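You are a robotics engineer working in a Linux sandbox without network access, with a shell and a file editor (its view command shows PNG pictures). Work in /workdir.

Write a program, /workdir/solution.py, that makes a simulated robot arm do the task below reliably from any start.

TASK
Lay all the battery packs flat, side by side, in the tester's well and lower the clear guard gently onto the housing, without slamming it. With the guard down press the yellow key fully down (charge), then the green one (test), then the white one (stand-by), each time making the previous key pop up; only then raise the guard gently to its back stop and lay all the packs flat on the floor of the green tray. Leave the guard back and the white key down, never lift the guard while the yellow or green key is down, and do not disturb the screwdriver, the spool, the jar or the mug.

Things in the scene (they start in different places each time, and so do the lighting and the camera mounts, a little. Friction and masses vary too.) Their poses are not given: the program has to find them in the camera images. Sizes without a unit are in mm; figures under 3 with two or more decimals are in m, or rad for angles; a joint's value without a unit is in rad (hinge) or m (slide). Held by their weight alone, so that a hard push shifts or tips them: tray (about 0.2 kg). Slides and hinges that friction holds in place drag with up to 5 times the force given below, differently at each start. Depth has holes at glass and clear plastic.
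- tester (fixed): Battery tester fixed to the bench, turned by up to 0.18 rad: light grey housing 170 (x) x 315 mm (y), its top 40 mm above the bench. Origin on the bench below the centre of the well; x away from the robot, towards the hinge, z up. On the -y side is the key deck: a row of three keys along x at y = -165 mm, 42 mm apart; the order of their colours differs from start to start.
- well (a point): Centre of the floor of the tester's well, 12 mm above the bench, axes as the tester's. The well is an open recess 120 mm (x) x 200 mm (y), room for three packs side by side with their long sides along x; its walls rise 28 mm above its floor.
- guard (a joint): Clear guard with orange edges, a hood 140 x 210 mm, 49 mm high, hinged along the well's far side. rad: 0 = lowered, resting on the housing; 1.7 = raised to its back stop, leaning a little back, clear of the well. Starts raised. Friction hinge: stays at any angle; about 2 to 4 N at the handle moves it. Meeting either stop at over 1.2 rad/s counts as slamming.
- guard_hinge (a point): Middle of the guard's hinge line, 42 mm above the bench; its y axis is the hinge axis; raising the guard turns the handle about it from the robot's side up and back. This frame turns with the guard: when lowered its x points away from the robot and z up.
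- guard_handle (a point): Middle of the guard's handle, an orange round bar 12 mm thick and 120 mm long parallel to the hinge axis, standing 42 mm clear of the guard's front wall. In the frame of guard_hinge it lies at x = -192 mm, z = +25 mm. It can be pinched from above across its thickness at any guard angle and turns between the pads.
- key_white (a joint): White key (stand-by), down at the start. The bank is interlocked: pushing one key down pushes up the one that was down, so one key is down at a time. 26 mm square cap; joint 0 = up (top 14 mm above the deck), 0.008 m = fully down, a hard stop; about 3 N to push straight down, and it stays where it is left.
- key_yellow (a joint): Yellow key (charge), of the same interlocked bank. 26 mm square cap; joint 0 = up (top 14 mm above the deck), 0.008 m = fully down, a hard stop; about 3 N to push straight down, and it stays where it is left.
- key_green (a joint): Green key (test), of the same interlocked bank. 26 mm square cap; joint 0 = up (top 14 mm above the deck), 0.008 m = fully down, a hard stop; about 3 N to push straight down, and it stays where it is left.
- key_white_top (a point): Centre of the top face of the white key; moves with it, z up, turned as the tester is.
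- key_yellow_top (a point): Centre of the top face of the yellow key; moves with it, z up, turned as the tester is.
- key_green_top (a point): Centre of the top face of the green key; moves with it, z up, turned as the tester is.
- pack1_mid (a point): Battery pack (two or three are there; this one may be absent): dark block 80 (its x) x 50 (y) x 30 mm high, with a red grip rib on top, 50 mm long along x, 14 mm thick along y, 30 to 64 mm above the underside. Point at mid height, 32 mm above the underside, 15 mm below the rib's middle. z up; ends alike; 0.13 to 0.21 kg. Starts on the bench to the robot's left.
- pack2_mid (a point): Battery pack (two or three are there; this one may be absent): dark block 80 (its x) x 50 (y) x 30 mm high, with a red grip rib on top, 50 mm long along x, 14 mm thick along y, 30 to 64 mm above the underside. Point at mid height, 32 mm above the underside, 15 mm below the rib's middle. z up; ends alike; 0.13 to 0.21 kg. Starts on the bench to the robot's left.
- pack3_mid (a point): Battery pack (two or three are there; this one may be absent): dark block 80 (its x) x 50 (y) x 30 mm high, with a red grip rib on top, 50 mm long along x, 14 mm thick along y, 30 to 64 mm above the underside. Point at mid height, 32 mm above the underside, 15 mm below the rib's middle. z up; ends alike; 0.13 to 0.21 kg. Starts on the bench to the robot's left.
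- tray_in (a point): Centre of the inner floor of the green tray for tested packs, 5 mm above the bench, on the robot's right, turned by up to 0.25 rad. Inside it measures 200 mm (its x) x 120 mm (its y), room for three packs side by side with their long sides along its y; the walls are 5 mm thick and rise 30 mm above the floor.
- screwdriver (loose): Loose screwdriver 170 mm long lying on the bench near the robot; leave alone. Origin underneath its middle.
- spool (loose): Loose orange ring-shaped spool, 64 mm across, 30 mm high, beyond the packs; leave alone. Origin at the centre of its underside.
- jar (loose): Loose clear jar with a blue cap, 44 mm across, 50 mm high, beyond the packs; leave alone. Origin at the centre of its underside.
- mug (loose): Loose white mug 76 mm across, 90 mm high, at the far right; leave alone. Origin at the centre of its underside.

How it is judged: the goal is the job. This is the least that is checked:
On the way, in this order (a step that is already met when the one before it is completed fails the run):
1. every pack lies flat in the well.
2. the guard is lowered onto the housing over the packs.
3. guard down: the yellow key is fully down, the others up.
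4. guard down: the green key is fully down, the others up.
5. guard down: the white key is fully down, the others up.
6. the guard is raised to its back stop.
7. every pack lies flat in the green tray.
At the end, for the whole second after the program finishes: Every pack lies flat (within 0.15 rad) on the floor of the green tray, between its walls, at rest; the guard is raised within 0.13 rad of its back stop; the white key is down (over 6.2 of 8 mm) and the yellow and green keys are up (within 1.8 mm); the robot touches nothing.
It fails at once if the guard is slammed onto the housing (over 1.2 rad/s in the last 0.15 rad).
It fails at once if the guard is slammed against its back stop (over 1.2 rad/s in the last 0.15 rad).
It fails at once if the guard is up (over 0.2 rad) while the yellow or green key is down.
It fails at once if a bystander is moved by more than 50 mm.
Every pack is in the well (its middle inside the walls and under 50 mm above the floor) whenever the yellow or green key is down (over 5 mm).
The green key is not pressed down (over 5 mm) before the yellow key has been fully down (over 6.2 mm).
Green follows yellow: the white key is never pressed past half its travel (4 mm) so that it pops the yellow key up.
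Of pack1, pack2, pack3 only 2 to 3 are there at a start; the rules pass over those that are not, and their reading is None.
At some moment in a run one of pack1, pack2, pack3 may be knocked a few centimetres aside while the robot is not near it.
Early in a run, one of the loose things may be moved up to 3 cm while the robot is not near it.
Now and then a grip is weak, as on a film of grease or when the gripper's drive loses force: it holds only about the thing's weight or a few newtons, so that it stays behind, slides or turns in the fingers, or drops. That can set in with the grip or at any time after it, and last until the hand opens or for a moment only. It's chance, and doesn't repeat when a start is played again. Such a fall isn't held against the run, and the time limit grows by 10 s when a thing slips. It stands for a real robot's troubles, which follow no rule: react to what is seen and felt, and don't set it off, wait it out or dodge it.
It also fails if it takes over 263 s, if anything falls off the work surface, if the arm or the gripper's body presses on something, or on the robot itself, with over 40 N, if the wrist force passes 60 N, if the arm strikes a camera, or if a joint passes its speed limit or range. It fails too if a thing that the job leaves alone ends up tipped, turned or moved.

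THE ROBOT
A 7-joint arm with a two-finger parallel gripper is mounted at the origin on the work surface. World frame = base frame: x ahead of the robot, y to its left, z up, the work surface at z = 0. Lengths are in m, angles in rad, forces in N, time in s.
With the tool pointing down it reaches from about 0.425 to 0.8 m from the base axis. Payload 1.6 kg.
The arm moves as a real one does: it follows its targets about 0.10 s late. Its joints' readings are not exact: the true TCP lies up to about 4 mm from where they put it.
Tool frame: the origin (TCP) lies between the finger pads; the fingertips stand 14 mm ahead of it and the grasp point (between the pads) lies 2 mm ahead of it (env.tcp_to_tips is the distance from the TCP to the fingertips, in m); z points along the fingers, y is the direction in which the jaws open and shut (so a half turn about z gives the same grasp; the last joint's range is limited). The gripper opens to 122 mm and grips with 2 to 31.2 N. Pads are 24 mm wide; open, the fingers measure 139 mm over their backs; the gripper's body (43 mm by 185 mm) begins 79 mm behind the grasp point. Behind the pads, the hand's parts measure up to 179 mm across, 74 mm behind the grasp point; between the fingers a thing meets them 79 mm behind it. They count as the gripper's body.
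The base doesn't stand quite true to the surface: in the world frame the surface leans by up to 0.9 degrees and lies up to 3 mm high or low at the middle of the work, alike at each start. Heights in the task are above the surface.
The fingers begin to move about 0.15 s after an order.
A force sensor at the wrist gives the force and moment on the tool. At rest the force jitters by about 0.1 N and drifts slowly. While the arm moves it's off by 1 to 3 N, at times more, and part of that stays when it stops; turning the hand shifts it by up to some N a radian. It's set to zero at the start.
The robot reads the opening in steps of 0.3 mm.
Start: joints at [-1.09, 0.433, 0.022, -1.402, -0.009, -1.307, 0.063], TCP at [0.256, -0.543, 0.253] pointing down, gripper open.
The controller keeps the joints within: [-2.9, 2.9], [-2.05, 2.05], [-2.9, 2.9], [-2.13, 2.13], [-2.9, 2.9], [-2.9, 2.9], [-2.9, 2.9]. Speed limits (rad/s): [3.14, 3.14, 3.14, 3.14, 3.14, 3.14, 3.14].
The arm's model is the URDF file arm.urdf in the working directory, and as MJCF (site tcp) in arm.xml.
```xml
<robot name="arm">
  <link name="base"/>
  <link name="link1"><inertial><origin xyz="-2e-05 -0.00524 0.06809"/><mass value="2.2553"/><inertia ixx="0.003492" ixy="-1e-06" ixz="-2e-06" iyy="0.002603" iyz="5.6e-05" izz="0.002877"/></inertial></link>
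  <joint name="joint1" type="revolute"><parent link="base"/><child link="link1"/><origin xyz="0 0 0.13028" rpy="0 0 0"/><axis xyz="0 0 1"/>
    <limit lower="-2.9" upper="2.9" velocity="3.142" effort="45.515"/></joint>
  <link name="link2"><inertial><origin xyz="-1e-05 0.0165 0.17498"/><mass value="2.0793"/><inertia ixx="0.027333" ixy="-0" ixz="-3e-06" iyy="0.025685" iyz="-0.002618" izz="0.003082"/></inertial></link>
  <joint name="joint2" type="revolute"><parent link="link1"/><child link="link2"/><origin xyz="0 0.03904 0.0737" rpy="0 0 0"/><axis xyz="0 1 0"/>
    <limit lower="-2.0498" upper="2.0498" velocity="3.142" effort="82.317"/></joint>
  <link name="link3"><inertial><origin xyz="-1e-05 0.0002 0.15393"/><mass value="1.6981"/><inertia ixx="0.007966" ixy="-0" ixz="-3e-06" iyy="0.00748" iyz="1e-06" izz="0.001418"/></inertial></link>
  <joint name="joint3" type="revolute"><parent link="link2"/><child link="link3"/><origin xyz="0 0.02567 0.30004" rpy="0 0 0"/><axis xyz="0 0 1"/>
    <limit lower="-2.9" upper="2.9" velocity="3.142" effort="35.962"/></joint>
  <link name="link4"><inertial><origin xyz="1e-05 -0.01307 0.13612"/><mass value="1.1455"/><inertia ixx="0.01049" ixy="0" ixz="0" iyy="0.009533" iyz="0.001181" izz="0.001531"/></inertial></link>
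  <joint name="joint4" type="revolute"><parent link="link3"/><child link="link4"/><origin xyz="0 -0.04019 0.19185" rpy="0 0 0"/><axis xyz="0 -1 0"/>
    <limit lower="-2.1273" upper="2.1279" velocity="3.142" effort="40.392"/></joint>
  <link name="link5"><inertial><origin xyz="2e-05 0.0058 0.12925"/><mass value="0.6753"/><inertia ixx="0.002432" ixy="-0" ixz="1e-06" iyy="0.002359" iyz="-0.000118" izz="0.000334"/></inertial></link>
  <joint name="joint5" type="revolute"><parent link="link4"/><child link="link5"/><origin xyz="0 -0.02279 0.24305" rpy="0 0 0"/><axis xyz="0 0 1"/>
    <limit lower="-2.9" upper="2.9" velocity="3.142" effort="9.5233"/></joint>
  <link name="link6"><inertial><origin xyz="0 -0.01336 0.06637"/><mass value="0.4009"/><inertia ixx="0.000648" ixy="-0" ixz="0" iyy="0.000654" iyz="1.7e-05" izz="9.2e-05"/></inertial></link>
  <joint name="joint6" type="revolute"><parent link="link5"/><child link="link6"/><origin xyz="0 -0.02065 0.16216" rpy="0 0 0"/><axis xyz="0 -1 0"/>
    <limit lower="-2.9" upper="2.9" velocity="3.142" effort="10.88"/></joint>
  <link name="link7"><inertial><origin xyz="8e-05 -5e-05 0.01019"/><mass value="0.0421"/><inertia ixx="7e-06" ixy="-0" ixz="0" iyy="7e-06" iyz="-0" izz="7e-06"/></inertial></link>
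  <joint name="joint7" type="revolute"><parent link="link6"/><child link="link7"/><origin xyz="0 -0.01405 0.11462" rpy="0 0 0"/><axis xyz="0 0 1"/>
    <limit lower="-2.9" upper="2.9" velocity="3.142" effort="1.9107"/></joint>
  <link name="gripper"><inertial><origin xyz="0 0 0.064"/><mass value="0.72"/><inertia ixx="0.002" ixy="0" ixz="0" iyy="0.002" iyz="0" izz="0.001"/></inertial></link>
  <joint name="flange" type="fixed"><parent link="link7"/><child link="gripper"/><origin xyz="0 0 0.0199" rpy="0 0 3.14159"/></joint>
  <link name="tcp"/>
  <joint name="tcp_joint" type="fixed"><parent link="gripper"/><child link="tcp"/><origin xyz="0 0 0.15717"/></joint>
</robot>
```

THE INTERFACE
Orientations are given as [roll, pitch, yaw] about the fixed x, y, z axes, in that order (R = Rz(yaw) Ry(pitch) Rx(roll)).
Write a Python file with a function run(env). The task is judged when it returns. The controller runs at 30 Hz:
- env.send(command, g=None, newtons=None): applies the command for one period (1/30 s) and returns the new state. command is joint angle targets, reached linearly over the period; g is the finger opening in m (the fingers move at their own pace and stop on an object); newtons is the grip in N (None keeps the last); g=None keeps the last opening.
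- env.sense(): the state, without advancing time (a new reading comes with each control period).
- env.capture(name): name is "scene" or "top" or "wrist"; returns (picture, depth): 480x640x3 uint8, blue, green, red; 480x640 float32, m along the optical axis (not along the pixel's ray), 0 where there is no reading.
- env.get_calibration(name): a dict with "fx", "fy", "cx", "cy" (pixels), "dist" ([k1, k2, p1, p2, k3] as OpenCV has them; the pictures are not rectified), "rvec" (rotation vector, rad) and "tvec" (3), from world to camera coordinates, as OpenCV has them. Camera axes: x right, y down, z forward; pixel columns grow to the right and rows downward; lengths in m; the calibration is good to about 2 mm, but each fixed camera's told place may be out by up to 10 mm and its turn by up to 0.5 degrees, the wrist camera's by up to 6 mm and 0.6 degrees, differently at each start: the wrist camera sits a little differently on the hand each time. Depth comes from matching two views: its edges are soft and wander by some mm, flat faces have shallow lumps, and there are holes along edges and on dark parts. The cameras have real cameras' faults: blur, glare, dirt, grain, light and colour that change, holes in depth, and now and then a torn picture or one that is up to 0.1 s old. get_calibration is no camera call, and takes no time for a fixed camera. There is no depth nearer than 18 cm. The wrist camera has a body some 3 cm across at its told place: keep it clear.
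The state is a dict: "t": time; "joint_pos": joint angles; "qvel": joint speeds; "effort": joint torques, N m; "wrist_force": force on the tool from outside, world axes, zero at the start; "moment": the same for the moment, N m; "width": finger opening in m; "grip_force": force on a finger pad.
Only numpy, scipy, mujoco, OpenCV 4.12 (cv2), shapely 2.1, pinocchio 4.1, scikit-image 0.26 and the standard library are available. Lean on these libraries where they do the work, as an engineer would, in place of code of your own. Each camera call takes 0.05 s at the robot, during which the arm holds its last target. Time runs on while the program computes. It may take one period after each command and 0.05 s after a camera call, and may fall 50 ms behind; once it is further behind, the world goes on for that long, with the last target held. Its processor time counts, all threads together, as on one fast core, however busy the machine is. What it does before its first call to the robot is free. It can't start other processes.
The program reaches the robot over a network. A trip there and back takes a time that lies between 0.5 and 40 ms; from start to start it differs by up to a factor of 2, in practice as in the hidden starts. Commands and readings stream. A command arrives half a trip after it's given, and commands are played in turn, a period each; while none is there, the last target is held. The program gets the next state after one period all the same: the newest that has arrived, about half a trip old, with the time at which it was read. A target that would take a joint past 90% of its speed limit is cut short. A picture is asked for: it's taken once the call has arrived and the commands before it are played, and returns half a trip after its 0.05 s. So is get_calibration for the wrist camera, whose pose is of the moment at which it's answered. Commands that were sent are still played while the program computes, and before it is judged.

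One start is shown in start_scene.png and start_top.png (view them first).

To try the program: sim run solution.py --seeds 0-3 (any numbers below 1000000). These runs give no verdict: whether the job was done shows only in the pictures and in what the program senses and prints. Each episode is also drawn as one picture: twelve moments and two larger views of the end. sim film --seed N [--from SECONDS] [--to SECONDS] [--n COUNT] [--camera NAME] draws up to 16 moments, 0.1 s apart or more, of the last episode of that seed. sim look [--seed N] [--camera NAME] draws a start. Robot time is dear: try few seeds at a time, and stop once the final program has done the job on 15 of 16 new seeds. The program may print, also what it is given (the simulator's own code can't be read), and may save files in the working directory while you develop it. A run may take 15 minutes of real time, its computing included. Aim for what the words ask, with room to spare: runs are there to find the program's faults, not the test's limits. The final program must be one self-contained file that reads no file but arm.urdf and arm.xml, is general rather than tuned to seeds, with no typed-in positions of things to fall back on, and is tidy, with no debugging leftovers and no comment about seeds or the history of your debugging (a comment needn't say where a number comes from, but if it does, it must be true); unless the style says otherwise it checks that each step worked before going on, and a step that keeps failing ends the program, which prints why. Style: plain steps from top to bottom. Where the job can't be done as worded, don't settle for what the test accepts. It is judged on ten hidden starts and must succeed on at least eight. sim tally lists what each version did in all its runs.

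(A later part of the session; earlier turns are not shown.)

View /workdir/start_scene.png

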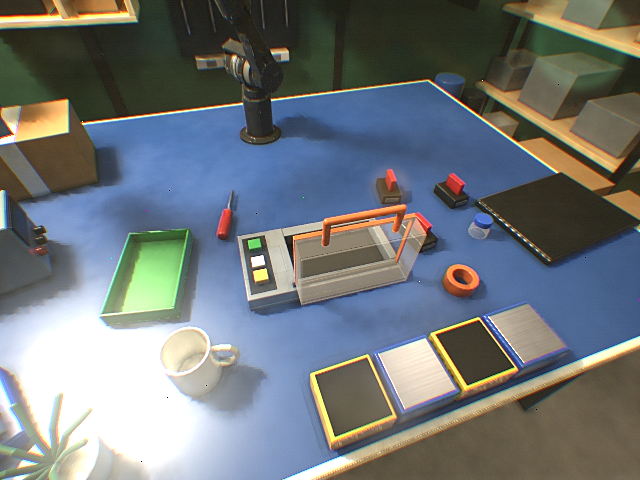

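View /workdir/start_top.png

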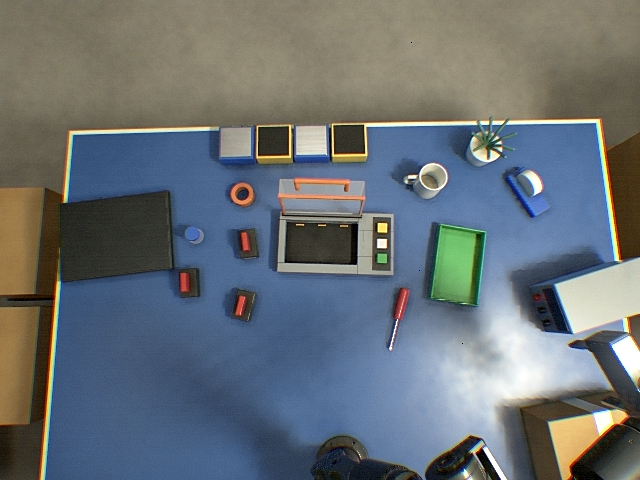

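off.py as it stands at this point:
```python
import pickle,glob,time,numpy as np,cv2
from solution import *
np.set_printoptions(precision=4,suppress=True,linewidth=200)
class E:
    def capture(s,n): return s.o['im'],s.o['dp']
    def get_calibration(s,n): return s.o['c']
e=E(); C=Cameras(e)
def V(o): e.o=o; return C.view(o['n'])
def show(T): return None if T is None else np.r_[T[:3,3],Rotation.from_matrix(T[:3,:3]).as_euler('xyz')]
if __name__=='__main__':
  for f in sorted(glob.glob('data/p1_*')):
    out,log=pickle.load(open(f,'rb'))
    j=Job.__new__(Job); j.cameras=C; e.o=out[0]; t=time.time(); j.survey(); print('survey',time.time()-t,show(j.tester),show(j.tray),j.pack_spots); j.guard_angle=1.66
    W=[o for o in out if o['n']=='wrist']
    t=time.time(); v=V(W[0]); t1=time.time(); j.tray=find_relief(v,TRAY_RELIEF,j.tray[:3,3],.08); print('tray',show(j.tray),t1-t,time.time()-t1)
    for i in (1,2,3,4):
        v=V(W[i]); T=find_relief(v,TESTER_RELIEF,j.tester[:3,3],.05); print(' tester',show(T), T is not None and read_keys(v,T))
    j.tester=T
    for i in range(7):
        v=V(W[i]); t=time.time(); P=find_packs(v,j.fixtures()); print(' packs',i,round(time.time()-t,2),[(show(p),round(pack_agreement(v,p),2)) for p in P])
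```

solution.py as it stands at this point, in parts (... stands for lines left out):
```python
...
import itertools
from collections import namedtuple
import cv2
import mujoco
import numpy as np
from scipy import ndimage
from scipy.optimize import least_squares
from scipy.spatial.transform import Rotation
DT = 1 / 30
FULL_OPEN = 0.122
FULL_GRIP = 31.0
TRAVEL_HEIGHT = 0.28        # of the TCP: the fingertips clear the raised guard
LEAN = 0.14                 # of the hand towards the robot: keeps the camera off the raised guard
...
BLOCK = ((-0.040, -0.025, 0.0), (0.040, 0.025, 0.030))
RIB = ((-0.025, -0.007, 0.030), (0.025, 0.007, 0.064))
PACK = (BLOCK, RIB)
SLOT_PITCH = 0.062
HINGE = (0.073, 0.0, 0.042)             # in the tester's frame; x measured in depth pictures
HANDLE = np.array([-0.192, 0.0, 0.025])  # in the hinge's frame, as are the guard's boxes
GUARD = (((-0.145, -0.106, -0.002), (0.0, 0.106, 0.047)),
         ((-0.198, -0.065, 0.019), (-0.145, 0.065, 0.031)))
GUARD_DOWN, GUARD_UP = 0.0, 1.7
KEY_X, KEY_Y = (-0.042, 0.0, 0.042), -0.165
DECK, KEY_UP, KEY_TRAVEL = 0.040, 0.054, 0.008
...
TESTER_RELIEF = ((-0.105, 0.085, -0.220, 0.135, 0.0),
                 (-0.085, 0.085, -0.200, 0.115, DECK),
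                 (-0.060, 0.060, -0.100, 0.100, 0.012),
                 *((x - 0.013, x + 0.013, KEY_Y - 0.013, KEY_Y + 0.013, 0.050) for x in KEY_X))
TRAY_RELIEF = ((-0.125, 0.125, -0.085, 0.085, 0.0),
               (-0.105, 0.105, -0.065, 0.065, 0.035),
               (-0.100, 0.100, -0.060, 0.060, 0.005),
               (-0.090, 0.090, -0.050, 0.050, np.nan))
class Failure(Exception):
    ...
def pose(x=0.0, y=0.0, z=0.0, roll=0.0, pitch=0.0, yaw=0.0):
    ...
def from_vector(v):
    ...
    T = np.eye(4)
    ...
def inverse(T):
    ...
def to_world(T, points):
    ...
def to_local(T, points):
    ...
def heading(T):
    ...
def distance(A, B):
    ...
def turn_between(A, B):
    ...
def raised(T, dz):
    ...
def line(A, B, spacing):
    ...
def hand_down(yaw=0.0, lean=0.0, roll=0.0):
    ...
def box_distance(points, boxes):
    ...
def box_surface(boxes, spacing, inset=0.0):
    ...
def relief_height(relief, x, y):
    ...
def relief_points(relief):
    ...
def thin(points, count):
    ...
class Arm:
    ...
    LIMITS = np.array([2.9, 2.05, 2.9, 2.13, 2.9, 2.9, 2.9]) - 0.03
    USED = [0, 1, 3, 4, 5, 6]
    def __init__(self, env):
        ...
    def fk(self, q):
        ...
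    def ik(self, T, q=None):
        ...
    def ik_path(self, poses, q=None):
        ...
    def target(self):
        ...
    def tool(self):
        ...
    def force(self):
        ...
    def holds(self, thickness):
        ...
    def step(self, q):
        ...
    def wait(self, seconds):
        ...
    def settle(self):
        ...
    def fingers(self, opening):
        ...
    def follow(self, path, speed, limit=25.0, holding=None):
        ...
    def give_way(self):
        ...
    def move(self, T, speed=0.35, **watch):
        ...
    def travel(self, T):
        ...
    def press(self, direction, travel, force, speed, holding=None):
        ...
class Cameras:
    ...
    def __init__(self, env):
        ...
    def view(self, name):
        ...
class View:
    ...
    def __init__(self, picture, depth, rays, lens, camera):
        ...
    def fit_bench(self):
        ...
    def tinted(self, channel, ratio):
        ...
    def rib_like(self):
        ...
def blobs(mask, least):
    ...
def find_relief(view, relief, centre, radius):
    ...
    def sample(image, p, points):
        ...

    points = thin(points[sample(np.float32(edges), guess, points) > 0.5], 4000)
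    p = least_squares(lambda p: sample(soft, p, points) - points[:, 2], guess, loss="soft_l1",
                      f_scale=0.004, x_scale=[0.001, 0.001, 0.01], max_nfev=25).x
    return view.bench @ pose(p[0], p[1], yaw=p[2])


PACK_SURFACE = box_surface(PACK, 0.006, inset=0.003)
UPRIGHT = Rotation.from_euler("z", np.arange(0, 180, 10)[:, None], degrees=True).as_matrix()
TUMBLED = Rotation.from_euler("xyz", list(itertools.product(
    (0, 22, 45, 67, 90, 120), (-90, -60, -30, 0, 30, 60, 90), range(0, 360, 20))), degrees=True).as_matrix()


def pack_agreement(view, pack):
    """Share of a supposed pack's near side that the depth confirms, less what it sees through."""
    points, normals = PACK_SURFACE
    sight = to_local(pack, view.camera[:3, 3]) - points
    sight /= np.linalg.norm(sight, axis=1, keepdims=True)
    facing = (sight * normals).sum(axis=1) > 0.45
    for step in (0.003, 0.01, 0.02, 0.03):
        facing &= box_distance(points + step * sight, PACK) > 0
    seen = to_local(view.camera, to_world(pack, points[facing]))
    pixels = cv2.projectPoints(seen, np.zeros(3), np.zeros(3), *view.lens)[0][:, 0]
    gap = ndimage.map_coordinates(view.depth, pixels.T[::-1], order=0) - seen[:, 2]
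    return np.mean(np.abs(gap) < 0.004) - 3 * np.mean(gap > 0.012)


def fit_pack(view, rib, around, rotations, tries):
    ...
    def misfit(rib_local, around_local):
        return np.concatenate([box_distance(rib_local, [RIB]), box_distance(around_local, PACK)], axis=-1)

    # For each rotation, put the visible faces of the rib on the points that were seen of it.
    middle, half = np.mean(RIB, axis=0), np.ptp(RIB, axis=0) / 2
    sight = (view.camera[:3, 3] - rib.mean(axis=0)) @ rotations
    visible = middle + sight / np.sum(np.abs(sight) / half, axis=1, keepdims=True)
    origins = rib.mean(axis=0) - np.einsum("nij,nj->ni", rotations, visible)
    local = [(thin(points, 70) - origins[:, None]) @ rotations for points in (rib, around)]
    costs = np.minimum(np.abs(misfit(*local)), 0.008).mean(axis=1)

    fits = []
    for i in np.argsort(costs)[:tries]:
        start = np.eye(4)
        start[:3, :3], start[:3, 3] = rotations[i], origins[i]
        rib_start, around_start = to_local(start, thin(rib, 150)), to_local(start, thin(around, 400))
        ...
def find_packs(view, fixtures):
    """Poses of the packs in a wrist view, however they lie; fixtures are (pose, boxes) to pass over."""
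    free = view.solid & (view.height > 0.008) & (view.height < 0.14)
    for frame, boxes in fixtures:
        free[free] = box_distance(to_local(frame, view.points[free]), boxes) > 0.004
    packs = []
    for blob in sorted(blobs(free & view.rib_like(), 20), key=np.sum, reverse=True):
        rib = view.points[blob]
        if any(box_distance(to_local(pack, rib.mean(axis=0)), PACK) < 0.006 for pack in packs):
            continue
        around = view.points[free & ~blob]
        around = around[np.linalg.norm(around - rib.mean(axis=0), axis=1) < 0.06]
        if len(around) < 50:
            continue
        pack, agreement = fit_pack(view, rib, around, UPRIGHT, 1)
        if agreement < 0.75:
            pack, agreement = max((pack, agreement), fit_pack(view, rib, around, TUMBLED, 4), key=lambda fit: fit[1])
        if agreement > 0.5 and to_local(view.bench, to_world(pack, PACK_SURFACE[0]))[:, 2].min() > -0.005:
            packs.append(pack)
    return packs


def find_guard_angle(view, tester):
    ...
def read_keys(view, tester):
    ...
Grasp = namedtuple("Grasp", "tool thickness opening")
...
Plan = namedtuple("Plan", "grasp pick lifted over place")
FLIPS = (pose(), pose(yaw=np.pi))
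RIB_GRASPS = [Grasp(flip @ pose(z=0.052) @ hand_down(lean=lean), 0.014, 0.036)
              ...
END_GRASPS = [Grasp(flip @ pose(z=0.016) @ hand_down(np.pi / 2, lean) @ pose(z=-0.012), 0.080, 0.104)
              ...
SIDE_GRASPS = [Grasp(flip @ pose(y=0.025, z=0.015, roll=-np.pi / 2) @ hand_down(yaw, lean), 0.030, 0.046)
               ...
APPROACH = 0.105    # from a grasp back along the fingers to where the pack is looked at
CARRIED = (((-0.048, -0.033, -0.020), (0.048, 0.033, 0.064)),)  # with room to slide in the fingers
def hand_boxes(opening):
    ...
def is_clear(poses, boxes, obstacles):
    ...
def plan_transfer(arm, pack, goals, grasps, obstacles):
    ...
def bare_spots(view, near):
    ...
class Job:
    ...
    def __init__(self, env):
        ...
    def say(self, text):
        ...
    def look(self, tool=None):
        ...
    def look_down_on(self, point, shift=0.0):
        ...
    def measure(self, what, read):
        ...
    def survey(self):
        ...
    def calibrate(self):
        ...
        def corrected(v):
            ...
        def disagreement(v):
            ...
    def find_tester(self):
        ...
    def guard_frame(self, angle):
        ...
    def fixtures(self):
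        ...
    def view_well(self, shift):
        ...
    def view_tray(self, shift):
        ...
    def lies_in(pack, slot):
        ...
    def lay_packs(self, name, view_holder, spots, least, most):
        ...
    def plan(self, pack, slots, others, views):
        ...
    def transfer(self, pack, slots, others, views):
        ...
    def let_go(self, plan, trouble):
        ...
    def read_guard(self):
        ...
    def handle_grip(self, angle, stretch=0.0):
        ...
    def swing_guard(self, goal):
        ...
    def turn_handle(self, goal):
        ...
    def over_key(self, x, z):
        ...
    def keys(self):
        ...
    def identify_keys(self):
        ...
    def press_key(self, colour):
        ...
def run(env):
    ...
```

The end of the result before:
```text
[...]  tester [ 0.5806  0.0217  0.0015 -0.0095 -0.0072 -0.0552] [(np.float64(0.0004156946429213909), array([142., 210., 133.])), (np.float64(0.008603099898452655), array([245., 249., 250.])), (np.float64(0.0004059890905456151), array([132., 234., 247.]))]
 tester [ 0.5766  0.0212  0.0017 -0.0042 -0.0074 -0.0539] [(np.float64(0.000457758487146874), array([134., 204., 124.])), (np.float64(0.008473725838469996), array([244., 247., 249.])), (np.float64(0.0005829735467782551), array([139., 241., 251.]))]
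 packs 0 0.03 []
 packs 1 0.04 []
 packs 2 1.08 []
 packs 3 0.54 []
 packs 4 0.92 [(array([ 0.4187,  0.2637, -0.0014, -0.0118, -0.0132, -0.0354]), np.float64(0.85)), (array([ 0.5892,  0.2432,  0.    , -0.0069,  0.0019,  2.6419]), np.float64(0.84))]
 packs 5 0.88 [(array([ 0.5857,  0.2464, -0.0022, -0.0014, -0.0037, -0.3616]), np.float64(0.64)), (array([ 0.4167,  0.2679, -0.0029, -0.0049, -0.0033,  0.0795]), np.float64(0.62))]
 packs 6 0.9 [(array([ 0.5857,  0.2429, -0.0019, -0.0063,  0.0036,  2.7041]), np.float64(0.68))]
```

```bash
cd /workdir; cat > c.py <<'E'
from off import *
rows=[]
for f,i in ((0,5),(0,6),(2,5),(2,4)):
    out,log=pickle.load(open(sorted(glob.glob('data/p1_*'))[f],'rb'))
    W=[o for o in out if o['n']=='wrist']; v=V(W[i]); P=find_packs(v,[(find_relief(V(W[4]),TESTER_RELIEF,(.58,0),.1),[((-.09,-.2,0),(.2,.115,.3))])])
    p=P[0]; L=to_local(p,v.points); ims=[]
    for a,b,m in ((1,2,abs(L[...,0])<.02),(0,2,abs(L[...,1])<.005),(0,1,L[...,2]>.01)):
        im=np.zeros((400,500,3),np.uint8); oy=350 if b==2 else 200
        for lo,hi in PACK: cv2.rectangle(im,(int(250+lo[a]*4500),int(oy-lo[b]*4500)),(int(250+hi[a]*4500),int(oy-hi[b]*4500)),(255,100,0))
        for mm,col in ((v.valid,(90,90,90)),(v.solid,(255,255,255)),(v.solid&v.rib_like(),(0,0,255))):
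            for q in L[mm&m&(np.abs(L).max(-1)<.08)]: cv2.circle(im,(int(250+q[a]*4500),int(oy-q[b]*4500)),1,col,-1)
        ims.append(im)
    rows.append(np.hstack(ims)); print(to_local(p,v.camera[:3,3]))
cv2.imwrite('m.png',np.vstack(rows))
E
python c.py
```

View /workdir/m.png

```text
[-0.025   0.0555  0.399 ]
[ 0.0549 -0.055   0.2992]
[-0.0681  0.0126  0.3946]
[ 0.1719 -0.2499  0.4218]
```

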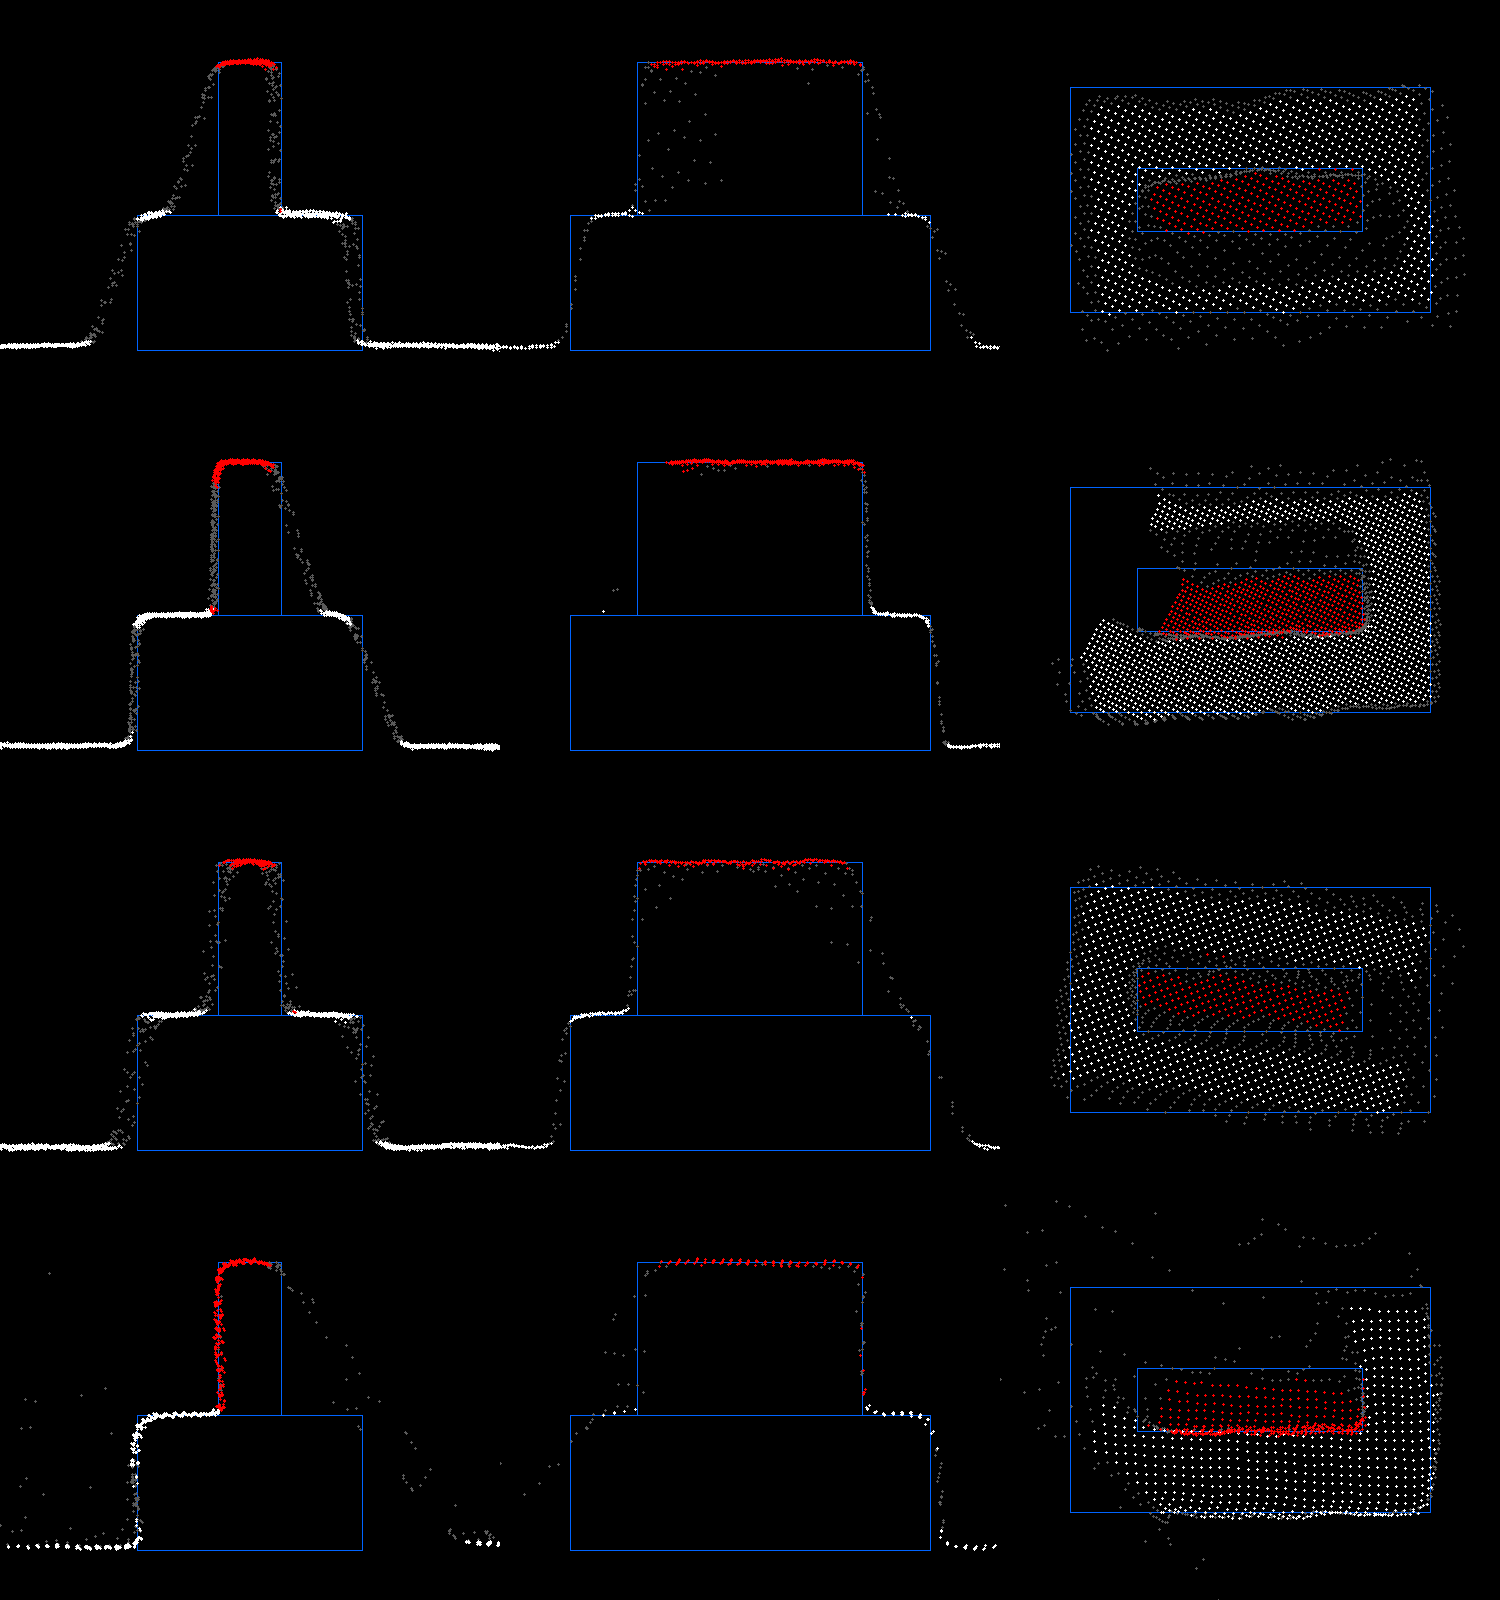

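```bash
cd /workdir; python - <<'E'
s=open('solution.py').read()
s=s.replace('''    for step in (0.003, 0.01, 0.02, 0.03):
        facing &= box_distance(points + step * sight, PACK) > 0
''','''    for step in (0.006, 0.015, 0.03):
        facing &= box_distance(points + step * sight, PACK) > 0.002
''')
s=s.replace("PACK_SURFACE = box_surface(PACK, 0.006, inset=0.003)","PACK_SURFACE = box_surface(PACK, 0.006, inset=0.004)")
s=s.replace('''    free = view.solid & (view.height > 0.008) & (view.height < 0.14)''','''    free = view.valid & (view.height > 0.008) & (view.height < 0.14)''')
s=s.replace("blobs(free & view.rib_like(), 20)","blobs(free & view.solid & view.rib_like(), 20)")
s=s.replace('''        if len(around) < 50:
            continue
''','''        if len(around) < 50 or view.height[blob].max() < 0.027:
            continue
''')
s=s.replace("thin(around, 400))","thin(around, 700))")
s=s.replace("if agreement < 0.75:","if agreement < 0.7:")
open('solution.py','w').write(s)
E
OMP_NUM_THREADS=1 python off.py | grep packs; python c.py
```

View /workdir/m.png

```text
 packs 0 0.04 []
 packs 1 0.04 []
 packs 2 0.65 []
 packs 3 0.68 []
 packs 4 1.46 [(array([ 0.5832,  0.236 , -0.0063, -0.0189,  0.0019,  0.4997]), np.float64(0.99)), (array([ 0.4196,  0.235 , -0.0076,  0.0195,  0.011 ,  2.556 ]), np.float64(0.92))]
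 packs 5 0.2 [(array([ 0.5782,  0.2403, -0.0062, -0.0127, -0.0019,  0.4949]), np.float64(1.0)), (array([ 0.4151,  0.2383, -0.0074,  0.0009,  0.0126,  2.5452]), np.float64(0.99))]
 packs 6 0.2 [(array([ 0.5789,  0.2384, -0.0061,  0.0142,  0.001 , -2.6512]), np.float64(0.91)), (array([ 0.4154,  0.237 , -0.0072,  0.0013,  0.0107,  2.5295]), np.float64(0.94))]
 packs 0 0.03 []
 packs 1 0.04 []
 packs 2 0.7 []
 packs 3 1.32 []
 packs 4 1.69 [(array([ 0.599 ,  0.2718, -0.0055,  0.0053, -0.0073,  0.2199]), np.float64(0.97))]
 packs 5 0.23 [(array([ 0.5934,  0.275 , -0.007 , -0.0055, -0.0042,  0.2423]), np.float64(0.98)), (array([ 0.409 ,  0.2638, -0.0084, -0.0099, -0.0055, -0.3483]), np.float64(0.98))]
 packs 6 1.12 [(array([ 0.5931,  0.2724, -0.007 , -0.0059, -0.0067,  0.2305]), np.float64(0.66)), (array([ 0.4098,  0.2628, -0.0082,  0.0073, -0.0012, -0.3488]), np.float64(0.59))]
 packs 0 0.04 []
 packs 1 0.05 []
 packs 2 1.2 []
 packs 3 0.64 []
 packs 4 1.11 [(array([ 0.4192,  0.2634, -0.0015, -0.0194, -0.015 , -0.0323]), np.float64(0.94)), (array([ 0.5877,  0.2435, -0.0001, -0.0011,  0.0052,  2.6411]), np.float64(0.98))]
 packs 5 0.2 [(array([ 0.585 ,  0.2464, -0.0022, -0.0004,  0.0046,  2.6683]), np.float64(1.0)), (array([ 0.4155,  0.2669, -0.0029, -0.0037, -0.0062, -0.0658]), np.float64(0.98))]
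 packs 6 0.56 [(array([ 0.5862,  0.2448, -0.0019, -0.0047,  0.0045,  2.6816]), np.float64(0.77)), (array([ 0.4172,  0.2655, -0.0025,  0.0021, -0.0009, -0.056 ]), np.float64(0.63))]
[-0.0254  0.0579  0.3991]
[ 0.0529 -0.0554  0.2993]
[ 0.0682 -0.0058  0.3947]
[ 0.1715 -0.2533  0.4197]
```

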